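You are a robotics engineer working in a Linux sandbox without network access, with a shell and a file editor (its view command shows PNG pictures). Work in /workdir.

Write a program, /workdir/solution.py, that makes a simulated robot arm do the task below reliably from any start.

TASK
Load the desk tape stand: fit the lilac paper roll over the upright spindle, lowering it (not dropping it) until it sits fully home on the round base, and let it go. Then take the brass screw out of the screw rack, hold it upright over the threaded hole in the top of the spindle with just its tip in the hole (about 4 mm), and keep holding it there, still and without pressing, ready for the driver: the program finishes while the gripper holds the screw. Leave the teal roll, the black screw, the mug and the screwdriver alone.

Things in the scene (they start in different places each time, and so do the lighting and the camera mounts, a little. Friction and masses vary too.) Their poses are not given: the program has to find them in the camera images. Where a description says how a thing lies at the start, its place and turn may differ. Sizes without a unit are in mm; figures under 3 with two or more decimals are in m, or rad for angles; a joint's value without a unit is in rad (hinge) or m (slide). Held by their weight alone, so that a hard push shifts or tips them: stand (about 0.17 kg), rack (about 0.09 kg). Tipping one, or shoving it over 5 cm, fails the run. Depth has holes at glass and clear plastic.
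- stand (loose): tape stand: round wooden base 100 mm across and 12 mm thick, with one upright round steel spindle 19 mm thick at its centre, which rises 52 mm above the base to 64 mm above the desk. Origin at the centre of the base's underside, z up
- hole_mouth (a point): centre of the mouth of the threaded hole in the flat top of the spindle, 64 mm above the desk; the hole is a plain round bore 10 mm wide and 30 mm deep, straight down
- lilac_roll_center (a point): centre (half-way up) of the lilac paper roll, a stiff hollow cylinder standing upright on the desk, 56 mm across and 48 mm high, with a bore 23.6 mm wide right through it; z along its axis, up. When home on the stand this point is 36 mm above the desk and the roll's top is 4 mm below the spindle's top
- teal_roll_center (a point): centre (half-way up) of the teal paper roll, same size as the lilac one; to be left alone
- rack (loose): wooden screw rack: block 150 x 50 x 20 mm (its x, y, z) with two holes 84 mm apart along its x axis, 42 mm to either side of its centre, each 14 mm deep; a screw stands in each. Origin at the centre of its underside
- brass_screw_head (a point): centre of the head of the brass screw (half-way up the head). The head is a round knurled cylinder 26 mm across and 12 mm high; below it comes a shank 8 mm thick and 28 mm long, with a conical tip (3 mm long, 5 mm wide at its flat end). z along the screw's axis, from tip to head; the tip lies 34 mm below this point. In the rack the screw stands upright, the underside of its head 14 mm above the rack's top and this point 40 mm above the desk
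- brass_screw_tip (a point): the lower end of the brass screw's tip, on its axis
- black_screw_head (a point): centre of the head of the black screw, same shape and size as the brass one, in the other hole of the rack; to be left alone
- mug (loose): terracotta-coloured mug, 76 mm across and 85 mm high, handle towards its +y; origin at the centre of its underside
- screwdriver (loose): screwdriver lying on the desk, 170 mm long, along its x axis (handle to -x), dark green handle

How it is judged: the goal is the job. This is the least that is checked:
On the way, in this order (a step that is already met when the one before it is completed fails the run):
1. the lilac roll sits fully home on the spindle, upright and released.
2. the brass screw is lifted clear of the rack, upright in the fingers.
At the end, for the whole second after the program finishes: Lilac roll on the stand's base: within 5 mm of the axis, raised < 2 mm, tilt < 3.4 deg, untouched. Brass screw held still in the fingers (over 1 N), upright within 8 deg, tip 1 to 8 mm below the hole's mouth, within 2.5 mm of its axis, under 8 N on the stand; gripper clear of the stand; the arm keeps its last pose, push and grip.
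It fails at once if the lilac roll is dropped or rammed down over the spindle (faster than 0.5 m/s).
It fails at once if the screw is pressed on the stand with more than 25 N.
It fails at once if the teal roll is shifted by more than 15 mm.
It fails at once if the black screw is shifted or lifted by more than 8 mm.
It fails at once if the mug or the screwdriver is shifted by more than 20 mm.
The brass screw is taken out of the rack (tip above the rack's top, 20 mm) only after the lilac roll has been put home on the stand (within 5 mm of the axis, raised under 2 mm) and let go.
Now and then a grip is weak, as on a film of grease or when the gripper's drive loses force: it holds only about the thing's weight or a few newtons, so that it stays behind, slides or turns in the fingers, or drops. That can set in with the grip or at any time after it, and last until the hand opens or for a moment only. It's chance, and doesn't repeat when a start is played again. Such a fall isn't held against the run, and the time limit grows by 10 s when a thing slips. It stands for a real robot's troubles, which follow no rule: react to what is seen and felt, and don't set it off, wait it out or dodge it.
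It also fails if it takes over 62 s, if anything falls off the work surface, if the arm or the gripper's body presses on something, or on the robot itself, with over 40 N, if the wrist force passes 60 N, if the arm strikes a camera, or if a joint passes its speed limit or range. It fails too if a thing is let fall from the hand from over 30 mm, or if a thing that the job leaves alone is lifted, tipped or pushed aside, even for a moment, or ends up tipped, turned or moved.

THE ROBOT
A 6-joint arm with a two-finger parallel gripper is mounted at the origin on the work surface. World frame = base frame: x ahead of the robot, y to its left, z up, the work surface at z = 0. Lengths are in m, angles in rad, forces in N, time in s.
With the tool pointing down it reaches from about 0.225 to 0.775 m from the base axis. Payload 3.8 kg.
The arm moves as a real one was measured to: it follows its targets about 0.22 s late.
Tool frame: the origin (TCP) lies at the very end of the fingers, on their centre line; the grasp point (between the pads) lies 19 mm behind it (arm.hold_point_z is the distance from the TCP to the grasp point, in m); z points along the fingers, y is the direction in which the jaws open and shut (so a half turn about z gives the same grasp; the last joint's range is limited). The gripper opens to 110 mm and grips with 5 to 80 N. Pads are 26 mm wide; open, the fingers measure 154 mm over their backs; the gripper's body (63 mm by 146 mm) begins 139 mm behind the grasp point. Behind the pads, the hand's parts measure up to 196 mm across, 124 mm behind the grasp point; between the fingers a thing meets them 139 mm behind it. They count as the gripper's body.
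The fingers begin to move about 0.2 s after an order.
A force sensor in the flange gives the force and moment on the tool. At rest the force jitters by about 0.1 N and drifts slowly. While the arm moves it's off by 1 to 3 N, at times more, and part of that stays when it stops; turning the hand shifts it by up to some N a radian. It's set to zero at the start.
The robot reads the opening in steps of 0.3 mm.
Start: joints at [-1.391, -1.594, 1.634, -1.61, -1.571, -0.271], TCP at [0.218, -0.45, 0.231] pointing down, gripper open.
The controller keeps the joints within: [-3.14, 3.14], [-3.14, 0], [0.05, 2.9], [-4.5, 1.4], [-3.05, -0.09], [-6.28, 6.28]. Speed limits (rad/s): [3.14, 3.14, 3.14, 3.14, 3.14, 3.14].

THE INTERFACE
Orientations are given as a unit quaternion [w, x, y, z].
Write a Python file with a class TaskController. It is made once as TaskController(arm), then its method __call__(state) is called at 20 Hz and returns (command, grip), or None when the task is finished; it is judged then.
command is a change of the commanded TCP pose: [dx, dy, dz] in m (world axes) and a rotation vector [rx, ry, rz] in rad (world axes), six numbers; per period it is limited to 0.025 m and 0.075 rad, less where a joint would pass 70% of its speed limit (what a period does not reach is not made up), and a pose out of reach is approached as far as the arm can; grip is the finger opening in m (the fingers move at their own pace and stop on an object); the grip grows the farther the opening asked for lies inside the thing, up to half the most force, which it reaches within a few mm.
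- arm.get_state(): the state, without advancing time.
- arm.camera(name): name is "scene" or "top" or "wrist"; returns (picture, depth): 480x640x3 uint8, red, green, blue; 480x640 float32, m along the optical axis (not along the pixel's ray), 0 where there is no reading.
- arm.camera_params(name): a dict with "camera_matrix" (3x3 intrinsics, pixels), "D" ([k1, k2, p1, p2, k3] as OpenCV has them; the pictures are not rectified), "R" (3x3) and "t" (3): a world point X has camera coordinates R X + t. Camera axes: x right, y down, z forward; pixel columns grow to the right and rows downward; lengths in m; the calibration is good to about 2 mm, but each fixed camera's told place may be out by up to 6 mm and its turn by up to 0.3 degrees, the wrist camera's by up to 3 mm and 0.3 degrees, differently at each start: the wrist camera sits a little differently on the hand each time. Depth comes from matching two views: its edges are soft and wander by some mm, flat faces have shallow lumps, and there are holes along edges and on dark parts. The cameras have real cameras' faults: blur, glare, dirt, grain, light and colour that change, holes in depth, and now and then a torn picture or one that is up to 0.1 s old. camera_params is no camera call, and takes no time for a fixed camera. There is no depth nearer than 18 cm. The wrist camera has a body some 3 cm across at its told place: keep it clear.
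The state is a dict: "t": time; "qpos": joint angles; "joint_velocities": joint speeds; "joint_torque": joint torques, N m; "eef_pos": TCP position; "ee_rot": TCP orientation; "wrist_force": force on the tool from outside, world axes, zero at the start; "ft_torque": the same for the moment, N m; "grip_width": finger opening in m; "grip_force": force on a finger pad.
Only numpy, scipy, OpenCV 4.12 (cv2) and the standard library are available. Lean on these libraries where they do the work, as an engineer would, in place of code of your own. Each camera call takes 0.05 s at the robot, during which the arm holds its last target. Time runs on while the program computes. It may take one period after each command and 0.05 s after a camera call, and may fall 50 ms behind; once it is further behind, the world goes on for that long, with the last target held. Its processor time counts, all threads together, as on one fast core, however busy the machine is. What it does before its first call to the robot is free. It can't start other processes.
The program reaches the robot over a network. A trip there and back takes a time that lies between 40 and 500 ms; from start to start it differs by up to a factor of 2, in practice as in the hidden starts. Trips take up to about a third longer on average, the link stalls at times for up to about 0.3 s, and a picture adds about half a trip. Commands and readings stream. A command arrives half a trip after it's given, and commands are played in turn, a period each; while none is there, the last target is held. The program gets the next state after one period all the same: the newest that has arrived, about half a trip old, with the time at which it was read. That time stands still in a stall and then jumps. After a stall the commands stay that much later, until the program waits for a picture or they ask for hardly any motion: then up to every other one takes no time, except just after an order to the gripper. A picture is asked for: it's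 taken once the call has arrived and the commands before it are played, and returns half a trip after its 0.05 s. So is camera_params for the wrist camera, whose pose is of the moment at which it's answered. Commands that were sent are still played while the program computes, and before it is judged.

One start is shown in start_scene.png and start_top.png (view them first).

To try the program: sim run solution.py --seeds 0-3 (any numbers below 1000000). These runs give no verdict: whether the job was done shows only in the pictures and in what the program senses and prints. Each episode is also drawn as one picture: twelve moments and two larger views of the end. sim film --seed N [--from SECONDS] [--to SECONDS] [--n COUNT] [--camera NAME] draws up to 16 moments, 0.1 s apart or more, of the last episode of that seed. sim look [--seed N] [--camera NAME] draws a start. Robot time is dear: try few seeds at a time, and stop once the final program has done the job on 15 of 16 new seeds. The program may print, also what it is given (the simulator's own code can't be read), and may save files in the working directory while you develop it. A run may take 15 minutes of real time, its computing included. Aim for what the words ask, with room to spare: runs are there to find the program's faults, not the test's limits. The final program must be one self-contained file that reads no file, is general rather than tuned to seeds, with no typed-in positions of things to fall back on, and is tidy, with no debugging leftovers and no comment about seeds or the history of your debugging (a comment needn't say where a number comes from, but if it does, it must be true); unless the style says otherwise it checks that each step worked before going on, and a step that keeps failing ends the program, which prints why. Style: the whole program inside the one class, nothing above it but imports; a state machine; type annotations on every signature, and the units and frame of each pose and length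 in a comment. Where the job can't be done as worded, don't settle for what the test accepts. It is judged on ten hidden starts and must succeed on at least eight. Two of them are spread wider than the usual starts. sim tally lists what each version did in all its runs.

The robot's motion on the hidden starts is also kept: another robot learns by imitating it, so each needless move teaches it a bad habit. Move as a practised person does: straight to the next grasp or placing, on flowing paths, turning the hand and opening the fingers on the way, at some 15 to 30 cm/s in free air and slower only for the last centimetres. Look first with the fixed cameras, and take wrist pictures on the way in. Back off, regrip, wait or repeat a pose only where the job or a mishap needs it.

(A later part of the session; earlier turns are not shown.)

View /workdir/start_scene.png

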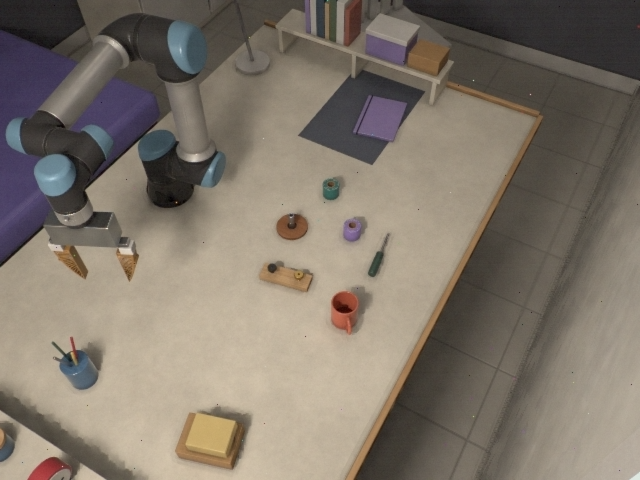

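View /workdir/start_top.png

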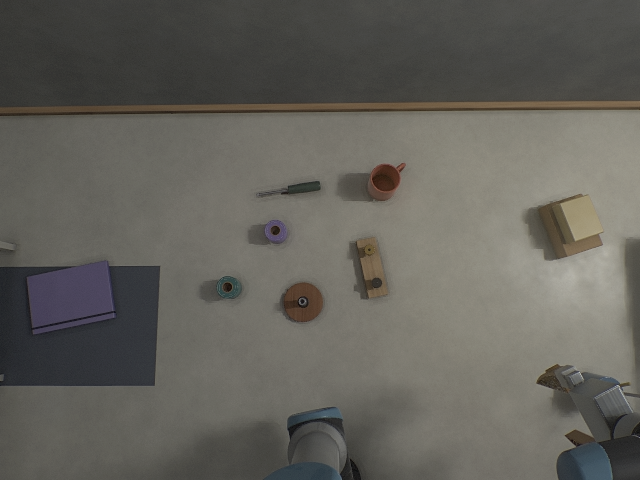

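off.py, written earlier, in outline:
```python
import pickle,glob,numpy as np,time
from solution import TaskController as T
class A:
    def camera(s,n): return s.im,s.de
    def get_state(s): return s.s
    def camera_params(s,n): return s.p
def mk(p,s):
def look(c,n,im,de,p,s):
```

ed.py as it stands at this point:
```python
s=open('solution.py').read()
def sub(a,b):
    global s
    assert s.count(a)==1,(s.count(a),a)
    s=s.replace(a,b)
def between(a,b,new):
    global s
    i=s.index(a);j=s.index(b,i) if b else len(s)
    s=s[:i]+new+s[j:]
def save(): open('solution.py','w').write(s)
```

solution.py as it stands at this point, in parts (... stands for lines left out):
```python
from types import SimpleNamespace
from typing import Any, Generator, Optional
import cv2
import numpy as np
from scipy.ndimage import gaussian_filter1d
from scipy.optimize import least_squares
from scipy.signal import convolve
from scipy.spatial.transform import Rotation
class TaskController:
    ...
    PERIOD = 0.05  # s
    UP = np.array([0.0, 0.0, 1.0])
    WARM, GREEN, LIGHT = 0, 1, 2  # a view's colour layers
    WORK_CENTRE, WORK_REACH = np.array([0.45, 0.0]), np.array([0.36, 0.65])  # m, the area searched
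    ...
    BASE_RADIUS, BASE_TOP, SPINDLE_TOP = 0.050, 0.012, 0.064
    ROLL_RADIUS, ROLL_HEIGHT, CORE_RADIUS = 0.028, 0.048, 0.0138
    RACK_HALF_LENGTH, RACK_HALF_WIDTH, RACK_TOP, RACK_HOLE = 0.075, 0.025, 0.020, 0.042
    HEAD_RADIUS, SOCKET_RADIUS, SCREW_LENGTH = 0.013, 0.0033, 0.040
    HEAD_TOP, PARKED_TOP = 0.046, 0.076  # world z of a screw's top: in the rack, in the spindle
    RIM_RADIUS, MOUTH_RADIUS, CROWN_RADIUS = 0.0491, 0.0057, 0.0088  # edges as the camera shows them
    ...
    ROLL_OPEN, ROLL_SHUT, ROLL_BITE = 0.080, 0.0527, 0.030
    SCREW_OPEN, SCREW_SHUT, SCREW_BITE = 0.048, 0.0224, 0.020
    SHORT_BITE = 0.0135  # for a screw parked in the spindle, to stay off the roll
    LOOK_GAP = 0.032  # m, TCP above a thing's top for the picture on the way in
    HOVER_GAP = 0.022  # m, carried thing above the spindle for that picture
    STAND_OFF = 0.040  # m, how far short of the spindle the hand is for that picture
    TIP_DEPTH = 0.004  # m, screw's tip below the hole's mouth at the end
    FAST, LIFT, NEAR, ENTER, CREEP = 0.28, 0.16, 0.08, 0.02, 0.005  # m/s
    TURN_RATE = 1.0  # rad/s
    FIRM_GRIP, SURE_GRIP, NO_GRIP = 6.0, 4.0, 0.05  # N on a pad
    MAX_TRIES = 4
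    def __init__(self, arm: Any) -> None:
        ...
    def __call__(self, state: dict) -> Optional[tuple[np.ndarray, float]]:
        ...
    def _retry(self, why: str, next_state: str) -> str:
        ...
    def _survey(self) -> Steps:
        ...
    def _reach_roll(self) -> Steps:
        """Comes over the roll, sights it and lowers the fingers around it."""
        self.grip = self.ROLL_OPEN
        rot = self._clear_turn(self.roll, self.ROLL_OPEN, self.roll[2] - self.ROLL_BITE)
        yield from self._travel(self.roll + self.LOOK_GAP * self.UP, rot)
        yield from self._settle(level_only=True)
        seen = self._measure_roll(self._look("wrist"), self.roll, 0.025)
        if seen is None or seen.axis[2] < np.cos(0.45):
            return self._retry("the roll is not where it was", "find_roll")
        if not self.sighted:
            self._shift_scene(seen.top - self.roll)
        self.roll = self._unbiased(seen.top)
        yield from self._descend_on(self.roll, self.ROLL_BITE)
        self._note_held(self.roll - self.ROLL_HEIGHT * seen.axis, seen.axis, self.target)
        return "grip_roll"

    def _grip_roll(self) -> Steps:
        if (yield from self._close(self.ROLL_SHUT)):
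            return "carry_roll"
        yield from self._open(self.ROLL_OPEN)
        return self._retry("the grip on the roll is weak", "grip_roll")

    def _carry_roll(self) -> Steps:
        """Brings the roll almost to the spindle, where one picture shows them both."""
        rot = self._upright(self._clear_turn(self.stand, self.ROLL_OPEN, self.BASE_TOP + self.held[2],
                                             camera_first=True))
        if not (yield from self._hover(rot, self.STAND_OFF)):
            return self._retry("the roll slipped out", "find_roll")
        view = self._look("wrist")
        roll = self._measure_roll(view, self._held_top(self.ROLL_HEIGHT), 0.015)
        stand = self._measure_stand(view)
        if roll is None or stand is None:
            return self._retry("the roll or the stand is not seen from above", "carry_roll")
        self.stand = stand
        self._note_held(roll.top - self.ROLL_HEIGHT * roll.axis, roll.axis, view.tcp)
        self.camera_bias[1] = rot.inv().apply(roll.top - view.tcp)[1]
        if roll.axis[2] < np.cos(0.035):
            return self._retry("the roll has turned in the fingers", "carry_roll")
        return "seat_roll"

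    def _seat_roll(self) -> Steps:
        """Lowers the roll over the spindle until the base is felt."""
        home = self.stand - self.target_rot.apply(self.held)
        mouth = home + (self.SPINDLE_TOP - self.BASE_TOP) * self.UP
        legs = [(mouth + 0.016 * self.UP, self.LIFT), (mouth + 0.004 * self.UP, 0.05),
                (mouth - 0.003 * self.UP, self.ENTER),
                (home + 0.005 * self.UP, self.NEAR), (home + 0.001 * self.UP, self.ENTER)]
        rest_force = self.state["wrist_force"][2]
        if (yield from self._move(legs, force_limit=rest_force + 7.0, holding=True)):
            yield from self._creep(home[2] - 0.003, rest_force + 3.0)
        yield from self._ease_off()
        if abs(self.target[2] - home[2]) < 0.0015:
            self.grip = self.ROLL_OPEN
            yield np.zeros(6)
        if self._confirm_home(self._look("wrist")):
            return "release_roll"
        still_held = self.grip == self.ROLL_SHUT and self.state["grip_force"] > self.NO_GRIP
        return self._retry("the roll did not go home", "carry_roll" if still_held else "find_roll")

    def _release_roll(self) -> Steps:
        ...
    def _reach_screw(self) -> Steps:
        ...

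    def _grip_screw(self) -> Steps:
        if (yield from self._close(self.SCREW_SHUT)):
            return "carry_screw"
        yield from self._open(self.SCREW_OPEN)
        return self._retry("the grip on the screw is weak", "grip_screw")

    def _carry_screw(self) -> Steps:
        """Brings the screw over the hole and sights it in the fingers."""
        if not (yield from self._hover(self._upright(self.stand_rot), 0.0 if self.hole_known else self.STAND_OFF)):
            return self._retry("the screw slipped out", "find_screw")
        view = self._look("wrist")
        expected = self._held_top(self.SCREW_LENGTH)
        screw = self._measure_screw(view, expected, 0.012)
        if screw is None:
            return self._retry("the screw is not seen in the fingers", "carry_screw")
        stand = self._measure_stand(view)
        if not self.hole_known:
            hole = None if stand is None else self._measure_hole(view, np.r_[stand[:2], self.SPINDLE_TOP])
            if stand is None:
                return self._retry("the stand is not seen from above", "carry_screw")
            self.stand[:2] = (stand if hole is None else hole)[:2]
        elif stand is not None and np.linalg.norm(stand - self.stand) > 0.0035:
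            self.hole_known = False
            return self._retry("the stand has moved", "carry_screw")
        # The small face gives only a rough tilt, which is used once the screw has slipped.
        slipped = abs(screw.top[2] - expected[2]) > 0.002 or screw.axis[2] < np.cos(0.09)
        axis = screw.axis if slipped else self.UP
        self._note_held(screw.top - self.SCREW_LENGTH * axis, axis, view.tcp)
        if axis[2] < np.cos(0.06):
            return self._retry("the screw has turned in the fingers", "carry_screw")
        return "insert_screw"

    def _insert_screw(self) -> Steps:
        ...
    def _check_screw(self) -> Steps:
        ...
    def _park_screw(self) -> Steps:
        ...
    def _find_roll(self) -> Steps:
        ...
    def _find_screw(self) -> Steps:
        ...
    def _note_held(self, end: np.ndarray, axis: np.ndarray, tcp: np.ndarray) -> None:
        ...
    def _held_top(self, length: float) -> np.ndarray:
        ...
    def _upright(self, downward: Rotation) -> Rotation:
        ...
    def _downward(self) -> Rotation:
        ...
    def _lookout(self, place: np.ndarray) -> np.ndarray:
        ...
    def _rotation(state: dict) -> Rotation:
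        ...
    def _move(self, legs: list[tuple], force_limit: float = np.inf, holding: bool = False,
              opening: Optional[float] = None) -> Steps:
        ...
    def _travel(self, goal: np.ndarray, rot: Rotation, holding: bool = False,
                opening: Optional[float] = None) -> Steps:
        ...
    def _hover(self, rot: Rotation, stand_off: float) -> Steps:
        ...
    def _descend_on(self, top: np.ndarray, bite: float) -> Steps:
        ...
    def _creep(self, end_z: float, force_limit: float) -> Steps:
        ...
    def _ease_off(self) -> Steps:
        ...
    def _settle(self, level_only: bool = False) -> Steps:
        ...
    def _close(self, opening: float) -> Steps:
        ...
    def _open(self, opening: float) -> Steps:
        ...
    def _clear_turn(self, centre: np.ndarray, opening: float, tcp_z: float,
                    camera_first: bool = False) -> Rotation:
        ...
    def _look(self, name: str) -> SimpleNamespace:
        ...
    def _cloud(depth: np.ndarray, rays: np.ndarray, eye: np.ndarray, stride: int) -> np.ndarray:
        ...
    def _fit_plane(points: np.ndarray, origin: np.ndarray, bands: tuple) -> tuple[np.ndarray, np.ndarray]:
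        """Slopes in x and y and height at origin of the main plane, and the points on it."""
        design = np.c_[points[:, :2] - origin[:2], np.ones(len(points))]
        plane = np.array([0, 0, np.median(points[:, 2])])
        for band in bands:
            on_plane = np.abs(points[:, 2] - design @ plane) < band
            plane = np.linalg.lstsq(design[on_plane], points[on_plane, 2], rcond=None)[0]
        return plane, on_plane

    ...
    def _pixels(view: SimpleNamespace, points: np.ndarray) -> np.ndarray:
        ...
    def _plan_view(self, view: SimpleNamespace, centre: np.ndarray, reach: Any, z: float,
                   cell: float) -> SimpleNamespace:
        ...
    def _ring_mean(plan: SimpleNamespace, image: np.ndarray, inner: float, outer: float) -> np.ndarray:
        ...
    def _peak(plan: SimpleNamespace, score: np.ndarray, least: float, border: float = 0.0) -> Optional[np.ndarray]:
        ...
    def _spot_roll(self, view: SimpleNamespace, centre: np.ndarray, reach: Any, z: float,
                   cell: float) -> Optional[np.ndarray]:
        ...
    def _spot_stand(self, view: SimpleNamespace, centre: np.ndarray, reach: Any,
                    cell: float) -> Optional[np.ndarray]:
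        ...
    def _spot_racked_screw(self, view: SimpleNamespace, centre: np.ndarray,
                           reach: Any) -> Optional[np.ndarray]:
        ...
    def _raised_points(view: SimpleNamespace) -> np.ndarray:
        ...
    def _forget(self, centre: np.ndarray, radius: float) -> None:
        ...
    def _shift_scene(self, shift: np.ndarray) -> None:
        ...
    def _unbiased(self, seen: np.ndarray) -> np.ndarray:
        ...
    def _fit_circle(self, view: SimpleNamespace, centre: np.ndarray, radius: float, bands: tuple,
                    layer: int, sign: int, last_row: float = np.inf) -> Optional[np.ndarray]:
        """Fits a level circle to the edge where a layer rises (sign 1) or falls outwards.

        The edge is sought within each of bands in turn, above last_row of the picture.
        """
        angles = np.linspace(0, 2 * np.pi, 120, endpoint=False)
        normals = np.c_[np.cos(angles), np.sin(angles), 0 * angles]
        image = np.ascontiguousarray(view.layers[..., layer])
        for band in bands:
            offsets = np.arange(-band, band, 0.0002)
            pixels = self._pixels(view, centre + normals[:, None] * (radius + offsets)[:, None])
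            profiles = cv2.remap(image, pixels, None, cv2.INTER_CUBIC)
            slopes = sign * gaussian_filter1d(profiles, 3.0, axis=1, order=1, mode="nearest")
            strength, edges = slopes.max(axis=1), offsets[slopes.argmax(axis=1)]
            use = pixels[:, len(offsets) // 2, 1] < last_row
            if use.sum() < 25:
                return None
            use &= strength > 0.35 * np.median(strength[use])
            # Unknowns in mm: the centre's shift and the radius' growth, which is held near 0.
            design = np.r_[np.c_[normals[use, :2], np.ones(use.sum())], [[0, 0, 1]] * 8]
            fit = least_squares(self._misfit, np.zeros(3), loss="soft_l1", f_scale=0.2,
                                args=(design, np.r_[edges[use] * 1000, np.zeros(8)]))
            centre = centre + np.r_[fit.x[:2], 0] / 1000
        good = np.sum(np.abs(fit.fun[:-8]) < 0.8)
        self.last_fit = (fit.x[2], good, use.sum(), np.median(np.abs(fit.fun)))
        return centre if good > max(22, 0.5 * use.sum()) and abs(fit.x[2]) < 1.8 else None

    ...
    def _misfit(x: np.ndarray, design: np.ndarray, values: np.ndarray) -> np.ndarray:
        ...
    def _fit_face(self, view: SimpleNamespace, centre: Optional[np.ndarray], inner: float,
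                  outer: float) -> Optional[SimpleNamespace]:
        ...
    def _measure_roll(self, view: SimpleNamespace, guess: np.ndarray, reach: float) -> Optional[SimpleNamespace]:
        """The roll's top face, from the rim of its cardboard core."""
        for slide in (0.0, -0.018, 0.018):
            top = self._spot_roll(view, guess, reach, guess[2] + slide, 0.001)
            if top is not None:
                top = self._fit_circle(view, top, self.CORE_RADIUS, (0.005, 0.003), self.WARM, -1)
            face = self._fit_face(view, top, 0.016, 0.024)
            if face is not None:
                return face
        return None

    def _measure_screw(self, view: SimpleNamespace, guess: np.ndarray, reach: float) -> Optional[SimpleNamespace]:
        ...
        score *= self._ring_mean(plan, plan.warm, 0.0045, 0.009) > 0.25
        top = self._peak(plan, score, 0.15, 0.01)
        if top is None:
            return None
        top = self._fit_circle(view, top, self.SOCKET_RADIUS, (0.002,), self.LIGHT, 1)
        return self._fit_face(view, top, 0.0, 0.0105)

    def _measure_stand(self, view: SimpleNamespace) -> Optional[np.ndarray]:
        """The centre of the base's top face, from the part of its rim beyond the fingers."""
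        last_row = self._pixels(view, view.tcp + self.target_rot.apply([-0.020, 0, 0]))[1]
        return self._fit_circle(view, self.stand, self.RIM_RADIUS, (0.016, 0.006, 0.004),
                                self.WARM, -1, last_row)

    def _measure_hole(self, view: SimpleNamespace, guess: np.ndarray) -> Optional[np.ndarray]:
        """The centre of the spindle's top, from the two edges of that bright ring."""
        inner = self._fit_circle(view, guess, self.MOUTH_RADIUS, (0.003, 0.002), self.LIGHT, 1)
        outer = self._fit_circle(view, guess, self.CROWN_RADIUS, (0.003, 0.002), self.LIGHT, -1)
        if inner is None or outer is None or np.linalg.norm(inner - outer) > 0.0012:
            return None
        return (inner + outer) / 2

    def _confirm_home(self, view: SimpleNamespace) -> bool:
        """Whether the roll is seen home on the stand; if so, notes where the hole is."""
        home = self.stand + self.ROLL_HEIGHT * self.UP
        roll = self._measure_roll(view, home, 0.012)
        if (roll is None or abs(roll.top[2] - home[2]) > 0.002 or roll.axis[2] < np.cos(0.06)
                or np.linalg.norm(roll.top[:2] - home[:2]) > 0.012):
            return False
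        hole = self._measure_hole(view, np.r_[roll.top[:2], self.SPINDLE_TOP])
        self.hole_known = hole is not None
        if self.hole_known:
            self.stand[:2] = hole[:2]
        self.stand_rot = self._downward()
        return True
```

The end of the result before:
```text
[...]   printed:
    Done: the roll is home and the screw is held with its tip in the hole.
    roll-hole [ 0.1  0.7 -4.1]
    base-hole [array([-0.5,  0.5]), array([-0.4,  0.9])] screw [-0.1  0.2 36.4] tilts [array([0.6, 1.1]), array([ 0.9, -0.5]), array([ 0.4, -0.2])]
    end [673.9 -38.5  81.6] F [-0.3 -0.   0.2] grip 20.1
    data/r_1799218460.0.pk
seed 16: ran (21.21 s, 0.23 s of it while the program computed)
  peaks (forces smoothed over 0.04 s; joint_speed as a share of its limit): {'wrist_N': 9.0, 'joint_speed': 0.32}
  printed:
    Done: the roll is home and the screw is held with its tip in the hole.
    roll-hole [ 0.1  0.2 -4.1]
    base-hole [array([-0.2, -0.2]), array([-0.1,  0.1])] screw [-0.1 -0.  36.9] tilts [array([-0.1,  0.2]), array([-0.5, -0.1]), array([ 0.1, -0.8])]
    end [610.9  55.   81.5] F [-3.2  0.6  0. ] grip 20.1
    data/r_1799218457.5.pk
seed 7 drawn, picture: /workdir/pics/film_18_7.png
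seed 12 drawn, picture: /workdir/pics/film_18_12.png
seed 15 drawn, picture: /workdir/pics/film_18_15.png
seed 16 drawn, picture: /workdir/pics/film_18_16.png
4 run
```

```bash
cd /workdir; cat > off4.py <<'E'
import pickle,glob,sys,numpy as np,cv2
from off import *
T_=[]
for f in sorted(glob.glob('data/r_*'))[11:]:
    d=pickle.load(open(f,'rb'));c=mk(d['par']['wrist'],d['log'][0][0])
    cs=[x for x in d['calls'] if x[0]=='_measure_stand'];ch=[x for x in d['calls'] if x[0]=='_measure_hole' and x[4] is not None]
    if not ch: continue
    ref=ch[0][4];x=cs[0];n,im,de,ss,s,p=d['pics'][x[1]];c.target_rot=c._rotation(ss);R=c.target_rot.inv()
    v=look(c,n,im,de,p,ss);c.stand=x[3].copy();E=lambda o:None if o is None else R.apply(o-ref)[:2]*1e3
    b=c._measure_stand(v);print(f,'coarse',E(c.stand),'base',E(b),np.array(c.last_fit))
    P=v.points.reshape(-1,3);P=P[(abs(P[:,2]-.064)<.003)&(np.linalg.norm(P[:,:2]-c.stand[:2],axis=1)<.022)];print('   depth',len(P),E(P.mean(0)) if len(P) else None)
    g=np.r_[b[:2],.064]
    for r,l,sg in((.0057,2,1),(.0088,2,-1),(.0095,0,1)):
        o=c._fit_circle(v,g,r,(.003,.002),l,sg);print('   ',r,E(o),np.array(c.last_fit))
    c2=cv2.resize(im[150:290,243:383,::-1],None,fx=3.4,fy=3.4,interpolation=cv2.INTER_CUBIC);w=cv2.resize(v.layers[150:290,243:383,0],None,fx=3.4,fy=3.4,interpolation=cv2.INTER_CUBIC)
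    T_.append(np.vstack([c2,cv2.cvtColor(np.clip(128+w*400,0,255).astype(np.uint8),cv2.COLOR_GRAY2BGR)]))
cv2.imwrite('m.png',np.hstack(T_[-4:]))
E
python3 off4.py
```

View /workdir/m.png

```text
data/r_1799218456.6.pk coarse [4.65 0.41] base [ 0.68 -0.42] [ -1.02  66.   103.     0.65]
   depth 107 [ 0.23 -0.38]
    0.0057 [ 0.92 -0.29] [ -0.35 120.   120.     0.23]
    0.0088 [ 0.08 -0.42] [ -0.04 101.   120.     0.25]
    0.0095 [ 1.1  -0.06] [ 0.45 64.   94.    0.45]
data/r_1799218457.5.pk coarse [ 2.26 -1.09] base [-0.24 -0.18] [ -0.16  84.   100.     0.31]
   depth 113 [-0.49  0.57]
    0.0057 [ 0.38 -0.11] [ -0.3   70.   110.     0.36]
    0.0088 [-0.16 -0.23] [  0.01 114.   120.     0.21]
    0.0095 [-1.47 -0.2 ] [ 1.   81.   83.    0.14]
data/r_1799218460.0.pk coarse [ 2.44 -1.09] base [ 0.64 -0.28] [ -0.89  88.   100.     0.3 ]
   depth 118 [ 0.37 -0.03]
    0.0057 [ 0.8  -0.83] [ -0.18 116.   120.     0.18]
    0.0088 [ 0.38 -0.66] [ -0.23 117.   120.     0.23]
    0.0095 [0.68 0.38] [ 0.2  61.   95.    0.51]
data/r_1799218484.7.pk coarse [ 4.19 -4.18] base [-0.   -0.53] [ -0.23  69.   102.     0.55]
   depth 125 [-0.09 -0.53]
    0.0057 [ 1.06 -0.13] [ -0.03  82.   113.     0.2 ]
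    0.0088 [ 0.25 -0.43] [  0.09 112.   120.     0.17]
    0.0095 [ 1.67 -0.12] [-0.02 64.   98.    0.55]
```

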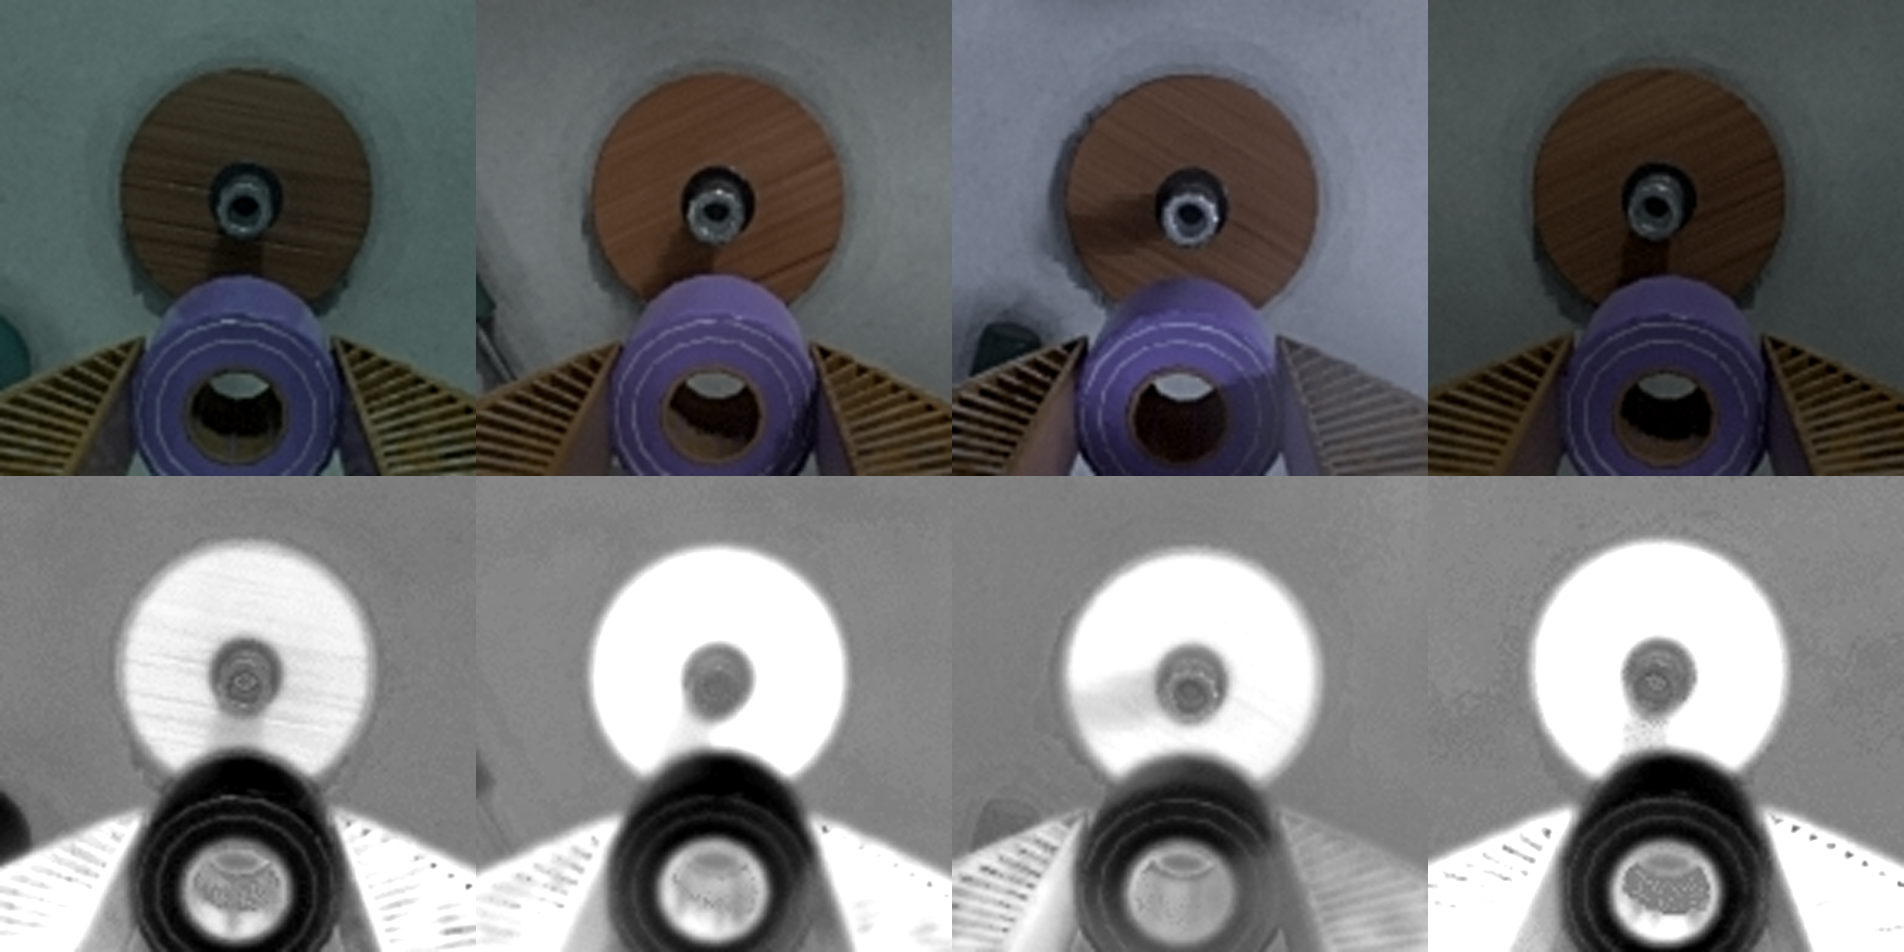

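```bash
cd /workdir; python3 - <<'E'
from ed import *
sub("""        stand = self._measure_stand(view)
        if roll is None or stand is None:
            return self._retry("the roll or the stand is not seen from above", "carry_roll")
        self.stand = stand
""","""        if roll is None or not self._sight_spindle(view):
            return self._retry("the roll or the spindle is not seen from above", "carry_roll")
""")
between("        stand = self._measure_stand(view)\n        if not self.hole_known","        # The small face",'''        if self.hole_known:
            base = self._measure_base(view)
            if base is not None and np.linalg.norm(base - self.stand) > 0.0035:
                self.hole_known = False
                return self._retry("the stand has moved", "carry_screw")
        elif not self._sight_spindle(view):
            return self._retry("the hole is not seen from above", "carry_screw")
''')
sub("def _measure_stand","def _measure_base")
sub("""    def _confirm_home(""",'''    def _sight_spindle(self, view: SimpleNamespace) -> bool:
        """Updates the stand's place if two of its base, its top's depth and its hole agree."""
        base = self._measure_base(view)
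        guess = self.stand if base is None else base
        points = view.points[np.abs(view.points[..., 2] - self.SPINDLE_TOP - 0.0005) < 0.0025]
        points = points[np.linalg.norm(points[:, :2] - guess[:2], axis=1) < (0.02 if base is None else 0.013)]
        crown = points.mean(axis=0) if len(points) > 50 else None
        hole = self._measure_hole(view, np.r_[(guess if crown is None else crown)[:2], self.SPINDLE_TOP])
        places = np.array([place[:2] for place in (base, crown, hole) if place is not None])
        if len(places) < 2:
            return False
        places = places[np.linalg.norm(places - np.median(places, axis=0), axis=1) < 0.0013]
        if len(places) >= 2:
            self.stand[:2] = places.mean(axis=0)
        return len(places) >= 2

    def _confirm_home(''')
sub("gaussian_filter1d(profiles, 3.0, axis=1","gaussian_filter1d(profiles, blur, axis=1")
sub("        for band in bands:\n            offsets","        blur = 3.0 if layer == self.LIGHT else 6.0  # in samples; colour is coarser than brightness\n        for band in bands:\n            offsets")
sub("(0.016, 0.006, 0.004)","(0.016, 0.007, 0.006)")
sub("(0.005, 0.003), self.WARM","(0.006, 0.005), self.WARM")
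sub("np.linalg.norm(inner - outer) > 0.0012","np.linalg.norm(inner - outer) > 0.0016")
save()
s=open('devtail.py').read().replace('_measure_stand','_measure_base')
open('devtail.py','w').write(s)
E
cat > replay.py <<'E'
# replays recorded perception calls with the present code
import pickle,glob,sys,numpy as np
from off import *
for f in sorted(glob.glob('data/r_*'))[3:]:
    d=pickle.load(open(f,'rb'));c=mk(d['par']['wrist'],d['log'][0][0]);out=[]
    ch=[x for x in d['calls'] if x[0]=='_measure_hole' and x[4] is not None and d['pics'][x[1]][4]=='_seat_roll']
    if not ch: continue
    for name,i,a,stand,r in d['calls']:
        n,im,de,ss,s,p=d['pics'][i];c.target_rot=c._rotation(ss);v=look(c,n,im,de,p,ss);c.stand=stand.copy()
        name=name.replace('stand','base');c.last_fit=(0,0,1,0)
        o=getattr(c,name)(v,*[x if x.ndim else float(x) for x in a])
        if o is None: out.append(name[9:]+' None');continue
        q='%.1f %d%%'%(c.last_fit[0],100*c.last_fit[1]/c.last_fit[2])
        if name=='_measure_base': out.append('base %s %s'%(c.target_rot.inv().apply(o-ch[0][4])[:2]*1e3,q))
        elif name=='_measure_roll' and r is not None: out.append('roll %.1f %s'%(np.linalg.norm(o.top-r.top)*1e3,q))
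    print(f[-9:],' | '.join(out))
E
python3 replay.py
cat > inj1.py <<'E'
import random
PLAN={'_carry_roll':random.choice([0.5,0.8,1.1,1.4]),'_carry_screw':random.choice([0.5,0.8,1.1,1.4])}
def inject(s,st,n,r):
    if n in PLAN and s.seen[n]==1 and PLAN[n]<st['t']-s.entered<PLAN[n]+0.3:
        if not hasattr(s,'said'+n): setattr(s,'said'+n,1);print('INJECT',n,PLAN[n],st['t'])
        return r[0],r[1]+0.005
    return r
E
cat solution.py devtail.py inj1.py > dev.py; sim run dev.py --seeds 20-23
```

```text
8287.7.pk roll 0.0 -0.1 100% | roll 0.0 -0.2 100% | base [ 0.17 -0.26] -0.1 100% | roll 0.1 0.1 100% | base [0.53 0.09] -0.1 100%
8288.6.pk roll 0.1 -0.0 100% | roll 0.0 -0.2 100% | base [-0.19 -0.59] -0.1 100% | roll 0.0 0.1 100% | base [ 0.06 -0.16] -0.2 100%
8291.1.pk roll 0.0 -0.0 100% | roll 0.0 -0.1 100% | base [-0.01 -0.87] 0.1 100% | roll 0.0 0.2 100% | base [ 0.1  -0.05] 0.0 100%
8295.4.pk roll 0.0 0.0 100% | roll 0.1 -0.5 100% | base [-0.86 -0.68] -1.6 64% | roll 0.1 0.2 100% | base [-1.3  -0.37] -1.7 70%
8334.4.pk roll 0.2 0.0 100% | roll 0.0 -0.2 100% | base [ 0.2  -0.25] 0.0 95% | roll 0.0 0.3 100% | base [0.32 0.23] 0.0 98%
8337.2.pk roll 0.0 -0.0 100% | roll 0.0 -0.2 100% | base [ 0.04 -0.52] 0.0 98% | roll 0.0 0.2 100% | base [ 0.14 -0.16] -0.0 96%
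8338.0.pk roll 0.1 0.1 100% | roll 0.1 -0.1 100% | base [-0.63 -0.63] -0.4 89% | roll 0.1 0.2 100% | base [-0.16 -0.72] -0.3 90%
8339.9.pk roll 0.2 -0.0 100% | roll 0.1 -0.2 100% | base [0.73 0.1 ] -0.1 100% | roll 0.0 0.1 100% | base [0.46 0.57] -0.2 95%
8456.6.pk roll 0.1 -0.0 100% | roll 0.2 -0.1 100% | base [ 0.38 -0.38] -0.8 59% | roll 0.1 0.2 100% | base [-1.38 -0.33] -1.7 69%
8457.5.pk roll 0.1 -0.0 100% | roll 0.1 -0.0 100% | base [ 0.02 -0.19] -0.1 96% | roll 0.1 0.2 100% | base [ 0.15 -0.05] -0.1 100%
8460.0.pk roll 0.1 0.0 100% | roll 0.2 -0.1 100% | base [ 0.51 -0.31] -0.7 88% | roll 0.2 0.2 100% | base [ 0.88 -0.08] -0.1 80%
8484.7.pk roll 0.2 0.1 100% | roll None | roll 0.1 0.0 100% | roll 0.0 0.1 100% | roll 0.1 -0.0 100% | base [ 0.11 -0.43] -0.2 91% | roll 0.0 0.2 100% | base [-0.1  -0.53] -0.2 95%
seed 20: ran (27.78 s, 0.66 s of it while the program computed)
  peaks (forces smoothed over 0.04 s; joint_speed as a share of its limit): {'wrist_N': 7.79, 'joint_speed': 0.32}
  printed:
    INJECT _carry_roll 0.5 6.4583
    Trying again: the roll slipped out.
    6.81 _find_roll [580.7 260.9  90.7] w 57.2 f 0.0
        _measure_roll None tcp [589.3 214.2 103.9]  plane [0.3 6.1 1.8]
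        _measure_roll (array([588.8, 269.5,  48. ]), array([ 0.6, -0.1])) tcp [589.3 214.2 103.9] [0.03, 120.0, 120.0, 0.05] plane [0.3 6.1 1.8]
    7.35 _reach_roll [589.2 214.8 103.9] w 79.9 f 0.0
        _measure_roll (array([588.9, 270.1,  48.1]), array([0. , 0.1])) tcp [588.7 268.5  80.9] [0.02, 120.0, 120.0, 0.03] plane [0.2 6.2 1. ]
    9.69 _grip_roll [588.9 270.1  25. ] w 79.9 f 0.0
    10.13 _carry_roll [588.9 270.2  18.3] w 54.0 f 22.4
        _measure_roll (array([627.6,  11. , 133.5]), array([0.1, 0.2])) tcp [628.3  11.4 103.9] [-0.05, 120.0, 120.0, 0.06] plane [0.7 5.8 1.8]
        _measure_base [647.3 -25.8  12. ] tcp [628.3  11.4 103.9] [-0.31, 86.0, 98.0, 0.31] plane [0.7 5.8 1.8]
        _measure_hole [647.1 -25.7  64. ] tcp [628.3  11.4 103.9] [0.04, 116.0, 119.0, 0.16] plane [0.7 5.8 1.8]
    12.39 _seat_roll [628.3  11.9 103.9] w 53.5 f 33.6
        _measure_roll (array([647.7, -25.3,  59.9]), array([-0.1, -0. ])) tcp [648.4 -25.2  30.3] [0.23, 120.0, 120.0, 0.04] plane [0.4 6.1 1.8]
        _measure_hole [647.9 -25.9  64. ] tcp [648.4 -25.2  30.3] [-0.01, 115.0, 120.0, 0.18] plane [0.4 6.1 1.8]
    15.16 _release_roll [648.3 -25.1  30.1] w 53.5 f 33.6
    15.44 _reach_screw [648.2 -25.1  30.2] w 67.5 f 0.0
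        _measure_screw (array([ 591.3, -216.6,   46.1]), array([0.5, 0.3])) tcp [ 590.8 -215.5   78.4] [-0.05, 120.0, 120.0, 0.08] plane [-1.4  5.1  1.3]
    18.28 _grip_screw [ 591.8 -215.9   33.8] w 48.1 f 0.0
    18.73 _carry_screw [ 591.9 -216.    26.3] w 23.5 f 10.9
    INJECT _carry_screw 1.1 19.8333
    Trying again: the screw slipped out.
    20.19 _find_screw [633.  -79.3 105.9] w 26.7 f 0.0
        _measure_screw (array([ 591.1, -216.9,   19.6]), array([-0.9,  0.3])) tcp [647.  -28.7 106. ] [0.25, 88.0, 88.0, 0.18] plane [0.5 5.6 1.9]
        _measure_screw None tcp [647.  -28.7 106. ]  plane [0.5 5.6 1.9]
        _measure_screw (array([ 591. , -216.7,   19.7]), array([1.6, 0. ])) tcp [597.8  -7.5 200.4] [0.76, 120.0, 120.0, 0.09] plane [0.6 5.5 1.4]
        _measure_screw None tcp [597.8  -7.5 200.4]  plane [0.6 5.5 1.4]
    Trying again: the screw is not found standing.
        _measure_screw (array([ 591.1, -216.8,   19.8]), array([ 0.3, -0.4])) tcp [597.8  -7.5 200.1] [0.82, 120.0, 120.0, 0.07] plane [0.3 6.2 1.8]
        _measure_screw None tcp [597.8  -7.5 200.1]  plane [0.3 6.2 1.8]
        _measure_screw None tcp [562.6  64.2 200.4]  plane [0.3 5.8 1.6]
        _measure_screw None tcp [562.6  64.2 200.4]  plane [0.3 5.8 1.6]
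    Trying again: the screw is not found standing.
        _measure_screw None tcp [562.6  64.3 200. ]  plane [0.5 5.9 1.6]
        _measure_screw None tcp [562.6  64.3 200. ]  plane [0.5 5.9 1.6]
        _measure_screw None tcp [527.4 135.9 200.3]  plane [0.1 6.1 1.5]
        _measure_screw None tcp [527.4 135.9 200.3]  plane [0.1 6.1 1.5]
    Trying again: the screw is not found standing.
        _measure_screw None tcp [527.4 135.9 200.1]  plane [0.1 6.4 1.7]
        _measure_screw None tcp [527.4 135.9 200.1]  plane [0.1 6.4 1.7]
        _measure_screw None tcp [492.2 207.5 200.3]  plane [0.1 6.3 1.5]
        _measure_screw None tcp [492.2 207.5 200.3]  plane [0.1 6.3 1.5]
    Giving up: the screw is not found standing, 4 times.
    roll-hole [-0.2  0.6 -4.1]
    base-hole [array([-0.6,  0.1])] screw [ -56.7 -191.   -44.2] tilts [array([0.5, 0.3]), array([-0.9,  0.3]), array([1.6, 0. ]), array([ 0.3, -0.4])]
    end [492.4 207.3 201. ] F [-0.3 -0.1  0.7] grip 0.0
    data/r_1799218586.3.pk
seed 21: ran (30.39 s, 0.74 s of it while the program computed)
  peaks (forces smoothed over 0.04 s; joint_speed as a share of its limit): {'wrist_N': 7.38, 'joint_speed': 0.39}
  printed:
    INJECT _carry_roll 0.5 6.7417
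    Trying again: the roll slipped out.
    7.15 _find_roll [534.2 299.3  93. ] w 57.5 f 0.0
        _measure_roll None tcp [574.2 260.  103.9]  plane [-2.   3.4  1.8]
        _measure_roll (array([526. , 298. ,  51.8]), array([-7.3, -7.9])) tcp [574.2 260.  103.9] [0.75, 46.0, 79.0, 0.66] plane [-2.   3.4  1.8]
    7.69 _reach_roll [573.6 260.6 103.9] w 79.9 f 0.0
        _measure_roll (array([526.8, 299.8,  47.7]), array([-0. ,  0.2])) tcp [528.3 297.2  81.2] [-0.15, 120.0, 120.0, 0.08] plane [0.7 5.5 0.5]
    10.87 _grip_roll [526.8 299.8  27. ] w 79.9 f 0.0
    11.36 _carry_roll [526.8 299.8  18. ] w 53.5 f 14.8
        _measure_roll (array([705. , 131. , 133.4]), array([ 0.2, -0.1])) tcp [704.8 131.  103.8] [-0.09, 120.0, 120.0, 0.1] plane [-1.9  2.6  1.9]
        _measure_base [700.1  89.3  12. ] tcp [704.8 131.  103.8] [0.29, 90.0, 100.0, 0.13] plane [-1.9  2.6  1.9]
        _measure_hole [700.2  89.   64. ] tcp [704.8 131.  103.8] [-0.39, 112.0, 120.0, 0.2] plane [-1.9  2.6  1.9]
    13.82 _seat_roll [704.5 131.3 103.8] w 53.2 f 18.1
        _measure_roll (array([700.6,  89.1,  59.9]), array([-0. ,  0.1])) tcp [700.5  88.9  30.1] [0.17, 120.0, 120.0, 0.06] plane [-2.1  2.5  1.9]
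        _measure_hole [700.5  88.6  64. ] tcp [700.5  88.9  30.1] [-0.29, 114.0, 120.0, 0.23] plane [-2.1  2.5  1.9]
    16.67 _release_roll [700.4  88.9  30. ] w 53.2 f 18.2
    16.98 _reach_screw [700.4  88.9  30.1] w 69.1 f 0.0
        _measure_screw (array([ 513.8, -184. ,   46. ]), array([1.9, 0.5])) tcp [ 514.9 -182.2   78.5] [-0.14, 120.0, 120.0, 0.13] plane [1.5 3.7 1.1]
    20.51 _grip_screw [ 513.7 -183.9   34.1] w 48.1 f 0.0
    20.95 _carry_screw [ 513.7 -183.9   26.2] w 23.8 f 6.5
    INJECT _carry_screw 0.8 21.75
    Trying again: the screw slipped out.
    22.15 _find_screw [ 546.4 -137.6  104.8] w 26.7 f 0.0
        _measure_screw (array([ 514.1, -183.9,   19.9]), array([-0. , -0.7])) tcp [589.7 -73.  106. ] [1.0, 120.0, 120.0, 0.09] plane [0.2 3.9 1.8]
        _measure_screw None tcp [589.7 -73.  106. ]  plane [0.2 3.9 1.8]
        _measure_screw (array([ 513.8, -184.5,   19.6]), array([-1. ,  2.4])) tcp [607.2 -85.7 200. ] [0.94, 120.0, 120.0, 0.09] plane [0.5 3.9 1.9]
        _measure_screw None tcp [607.2 -85.7 200. ]  plane [0.5 3.9 1.9]
    Trying again: the screw is not found standing.
        _measure_screw (array([ 513.9, -184.1,   19.8]), array([ 0.7, -1.3])) tcp [607.3 -85.8 200. ] [0.97, 120.0, 120.0, 0.08] plane [0.3 3.6 1.9]
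        _measure_screw None tcp [607.3 -85.8 200. ]  plane [0.3 3.6 1.9]
        _measure_screw (array([ 513.8, -183.8,   19.9]), array([ 0.1, -2.8])) tcp [668.  -34.  200.1] [1.0, 120.0, 120.0, 0.1] plane [0.3 4.  1.6]
        _measure_screw None tcp [668.  -34.  200.1]  plane [0.3 4.  1.6]
    Trying again: the screw is not found standing.
        _measure_screw (array([ 513.9, -183.8,   19.8]), array([0., 3.])) tcp [668.1 -33.9 200. ] [0.97, 120.0, 120.0, 0.08] plane [-0.1  3.7  1.8]
        _measure_screw None tcp [668.1 -33.9 200. ]  plane [-0.1  3.7  1.8]
        _measure_screw (array([ 512.5, -185.2,   19.7]), array([-1. ,  0.3])) tcp [728.9  17.8 200.2] [0.02, 90.0, 90.0, 0.18] plane [0.3 3.9 1.7]
        _measure_screw None tcp [728.9  17.8 200.2] [-0.4, 97.0, 120.0, 0.29] plane [0.3 3.9 1.7]
    Trying again: the screw is not found standing.
        _measure_screw (array([ 512.6, -185.1,   19.7]), array([-0.7,  2. ])) tcp [728.9  17.8 200. ] [0.04, 92.0, 92.0, 0.11] plane [0.4 3.5 1.8]
        _measure_screw None tcp [728.9  17.8 200. ] [-0.22, 93.0, 120.0, 0.26] plane [0.4 3.5 1.8]
        _measure_screw None tcp [789.8  69.5 200.2]  plane [0.4 4.  1.8]
        _measure_screw None tcp [789.8  69.5 200.2]  plane [0.4 4.  1.8]
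    Giving up: the screw is not found standing, 4 times.
    roll-hole [ 0.1  0.5 -4.1]
    base-hole [array([-0.4,  0.7])] screw [-187.9 -273.8  -44.3] tilts [array([1.9, 0.5]), array([-0. , -0.7]), array([-1. ,  2.4]), array([ 0.7, -1.3]), array([ 0.1, -2.8]), array([0., 3.]), array([-1. ,  0.3]), array([-0.7,  2. ])]
    end [789.6  69.3 200.7] F [ 0.2 -2.3 -0.1] grip 0.0
    data/r_1799218589.3.pk
seed 22: ran (16.59 s, 0.6 s of it while the program computed)
  peaks (forces smoothed over 0.04 s; joint_speed as a share of its limit): {'wrist_N': 5.43, 'joint_speed': 0.25}
  printed:
    INJECT _carry_roll 1.1 6.775
    Trying again: the roll slipped out.
    7.58 _find_roll [536.2  76.4 104. ] w 55.9 f 0.0
        _measure_roll None tcp [537.   75.9 104. ]  plane [0.1 0.  0.2]
        _measure_roll (array([556.6, 113.1,  54.3]), array([ 0.9, 17.4])) tcp [537.   75.9 104. ] [-1.36, 83.0, 111.0, 0.51] plane [0.1 0.  0.2]
    8.12 _reach_roll [537.   75.9 104. ] w 68.8 f 0.0
        _measure_roll (array([557.5, 113.4,  54.1]), array([ 1. , 17.7])) tcp [556.1 112.3  80.2] [-0.63, 90.0, 120.0, 0.63] plane [0.2 0.4 0.1]
    10.99 _grip_roll [557.5 113.4  32.6] w 79.9 f 0.0
    11.43 _carry_roll [557.5 113.4  24.4] w 55.1 f 36.2
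        _measure_roll (array([545.2,  79.9, 132.2]), array([7.5, 2.6])) tcp [540.2  86.4 104.5] [-0.12, 114.0, 120.0, 0.43] plane [-0.2  2.2  0.5]
        _measure_base [552.5  37.5  12. ] tcp [540.2  86.4 104.5] [-0.01, 113.0, 120.0, 0.21] plane [-0.2  2.2  0.5]
        _measure_hole [552.9  37.5  64. ] tcp [540.2  86.4 104.5] [-0.31, 116.0, 120.0, 0.3] plane [-0.2  2.2  0.5]
    Trying again: the roll has turned in the fingers.
        _measure_roll (array([541. ,  76.8, 133.5]), array([7.1, 3.1])) tcp [536.4  82.4 105.6] [-0.08, 114.0, 120.0, 0.43] plane [ 0.8 -0.4  0.8]
        _measure_base [552.3  37.6  12. ] tcp [536.4  82.4 105.6] [-0.07, 105.0, 120.0, 0.15] plane [ 0.8 -0.4  0.8]
        _measure_hole [552.4  37.9  64. ] tcp [536.4  82.4 105.6] [-0.28, 110.0, 120.0, 0.28] plane [ 0.8 -0.4  0.8]
    Trying again: the roll has turned in the fingers.
        _measure_roll (array([540.8,  76.6, 133.5]), array([6.9, 3.6])) tcp [536.2  82.1 105.6] [-0.11, 115.0, 120.0, 0.43] plane [ 0.8 -0.4  0.8]
        _measure_base [552.5  37.9  12. ] tcp [536.2  82.1 105.6] [-0.08, 104.0, 120.0, 0.12] plane [ 0.8 -0.4  0.8]
        _measure_hole [552.8  38.2  64. ] tcp [536.2  82.1 105.6] [-0.46, 109.0, 120.0, 0.32] plane [ 0.8 -0.4  0.8]
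    Trying again: the roll has turned in the fingers.
        _measure_roll (array([541. ,  76.6, 133.6]), array([7. , 3.5])) tcp [536.4  82.5 105.6] [-0.11, 114.0, 120.0, 0.44] plane [0.3 1.1 0.6]
        _measure_base [552.5  37.9  12. ] tcp [536.4  82.5 105.6] [-0.03, 101.0, 120.0, 0.19] plane [0.3 1.1 0.6]
        _measure_hole [552.9  38.1  64. ] tcp [536.4  82.5 105.6] [-0.36, 109.0, 120.0, 0.24] plane [0.3 1.1 0.6]
    Giving up: the roll has turned in the fingers, 4 times.
    end [536.2  82.2 105.6] F [-0.5  0.7 -1.3] grip 38.0
    data/r_1799218573.1.pk
seed 23: ran (29.97 s, 0.66 s of it while the program computed)
  peaks (forces smoothed over 0.04 s; joint_speed as a share of its limit): {'wrist_N': 8.59, 'joint_speed': 0.31}
  printed:
    INJECT _carry_roll 1.1 6.75
    Trying again: the roll slipped out.
    7.06 _find_roll [439.9 195.1 104.1] w 55.4 f 0.0
        _measure_roll None tcp [511.4 145.8 104. ]  plane [-2.9  4.3  4. ]
        _measure_roll (array([460.8, 173.9,  47.6]), array([-0.5, -0.5])) tcp [511.4 145.8 104. ] [-0.19, 120.0, 120.0, 0.02] plane [-2.9  4.3  4. ]
    7.79 _reach_roll [510.7 146.3 104. ] w 79.7 f 0.0
        _measure_roll (array([460.3, 173.9,  47.8]), array([-0. ,  0.1])) tcp [462.1 174.9  80.8] [-0.1, 120.0, 120.0, 0.1] plane [-3.2  4.7  3. ]
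    10.43 _grip_roll [460.3 173.9  26. ] w 79.9 f 0.0
    10.92 _carry_roll [460.3 173.9  18. ] w 53.5 f 14.2
        _measure_roll (array([544.3, 123. , 133.1]), array([-0.1, -0.1])) tcp [544.5 123.6 103.8] [-0.1, 120.0, 120.0, 0.09] plane [-2.8  4.5  4. ]
        _measure_base [564.6  87.4  12. ] tcp [544.5 123.6 103.8] [-0.13, 97.0, 99.0, 0.12] plane [-2.8  4.5  4. ]
        _measure_hole [564.7  87.5  64. ] tcp [544.5 123.6 103.8] [-0.13, 113.0, 120.0, 0.28] plane [-2.8  4.5  4. ]
    12.63 _seat_roll [544.  123.9 103.8] w 53.2 f 18.0
        _measure_roll (array([564.8,  87.5,  59.8]), array([ 0. , -0.1])) tcp [565.1  87.8  30. ] [0.08, 120.0, 120.0, 0.1] plane [-3.   4.4  3.8]
        _measure_hole [565.4  86.7  64. ] tcp [565.1  87.8  30. ] [-0.03, 116.0, 120.0, 0.15] plane [-3.   4.4  3.8]
    15.69 _release_roll [565.   87.8  29.9] w 53.2 f 18.1
    16.01 _reach_screw [564.9  87.8  30. ] w 71.0 f 0.0
        _measure_screw (array([ 649.5, -235.5,   45.9]), array([ 0.6, -0.5])) tcp [ 645.1 -234.6   79. ] [-0.08, 120.0, 120.0, 0.06] plane [-3.1  1.6  2.9]
    19.52 _grip_screw [ 649.7 -235.1   34.4] w 48.1 f 0.0
    20.02 _carry_screw [ 649.8 -235.2   26.1] w 23.0 f 16.4
    INJECT _carry_screw 1.4 21.475
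    Trying again: the screw slipped out.
    21.82 _find_screw [594.  -17.9 110.9] w 26.2 f 0.0
        _measure_screw None tcp [572.6  59.2 110.6]  plane [-3.   4.2  3.9]
        _measure_screw None tcp [572.6  59.2 110.6]  plane [-3.   4.2  3.9]
        _measure_screw None tcp [556.1  52.6 199.9]  plane [-2.7  4.2  4.4]
        _measure_screw None tcp [556.1  52.6 199.9]  plane [-2.7  4.2  4.4]
    Trying again: the screw is not found standing.
        _measure_screw None tcp [556.   52.5 200. ]  plane [-2.5  4.1  4.3]
        _measure_screw None tcp [556.   52.5 200. ]  plane [-2.5  4.1  4.3]
        _measure_screw None tcp [518.1 122.9 200.1]  plane [-2.9  4.1  4.1]
        _measure_screw None tcp [518.1 122.9 200.1]  plane [-2.9  4.1  4.1]
    Trying again: the screw is not found standing.
        _measure_screw None tcp [518.1 123.  200.1]  plane [-3.1  4.1  4.3]
        _measure_screw None tcp [518.1 123.  200.1]  plane [-3.1  4.1  4.3]
        _measure_screw None tcp [480.1 193.3 200.2]  plane [-3.   4.3  4.1]
        _measure_screw None tcp [480.1 193.3 200.2]  plane [-3.   4.3  4.1]
    Trying again: the screw is not found standing.
        _measure_screw None tcp [480.1 193.3 200. ]  plane [-3.1  4.1  4.2]
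        _measure_screw None tcp [480.1 193.3 200. ]  plane [-3.1  4.1  4.2]
        _measure_screw None tcp [442.1 263.6 200.2]  plane [-3.6  4.7  4.1]
        _measure_screw None tcp [442.1 263.6 200.2]  plane [-3.6  4.7  4.1]
    Giving up: the screw is not found standing, 4 times.
    roll-hole [-0.6  0.8 -4.2]
    base-hole [array([-0.8,  0.7])] screw [  84.1 -322.3  -18.1] tilts [array([ 0.6, -0.5])]
    end [442.2 263.4 200.8] F [ 0.3  0.1 -0.1] grip 0.0
    data/r_1799218587.5.pk
seed 20 drawn, picture: /workdir/pics/film_22_20.png
seed 21 drawn, picture: /workdir/pics/film_22_21.png
seed 22 drawn, picture: /workdir/pics/film_22_22.png
seed 23 drawn, picture: /workdir/pics/film_22_23.png
4 run
```

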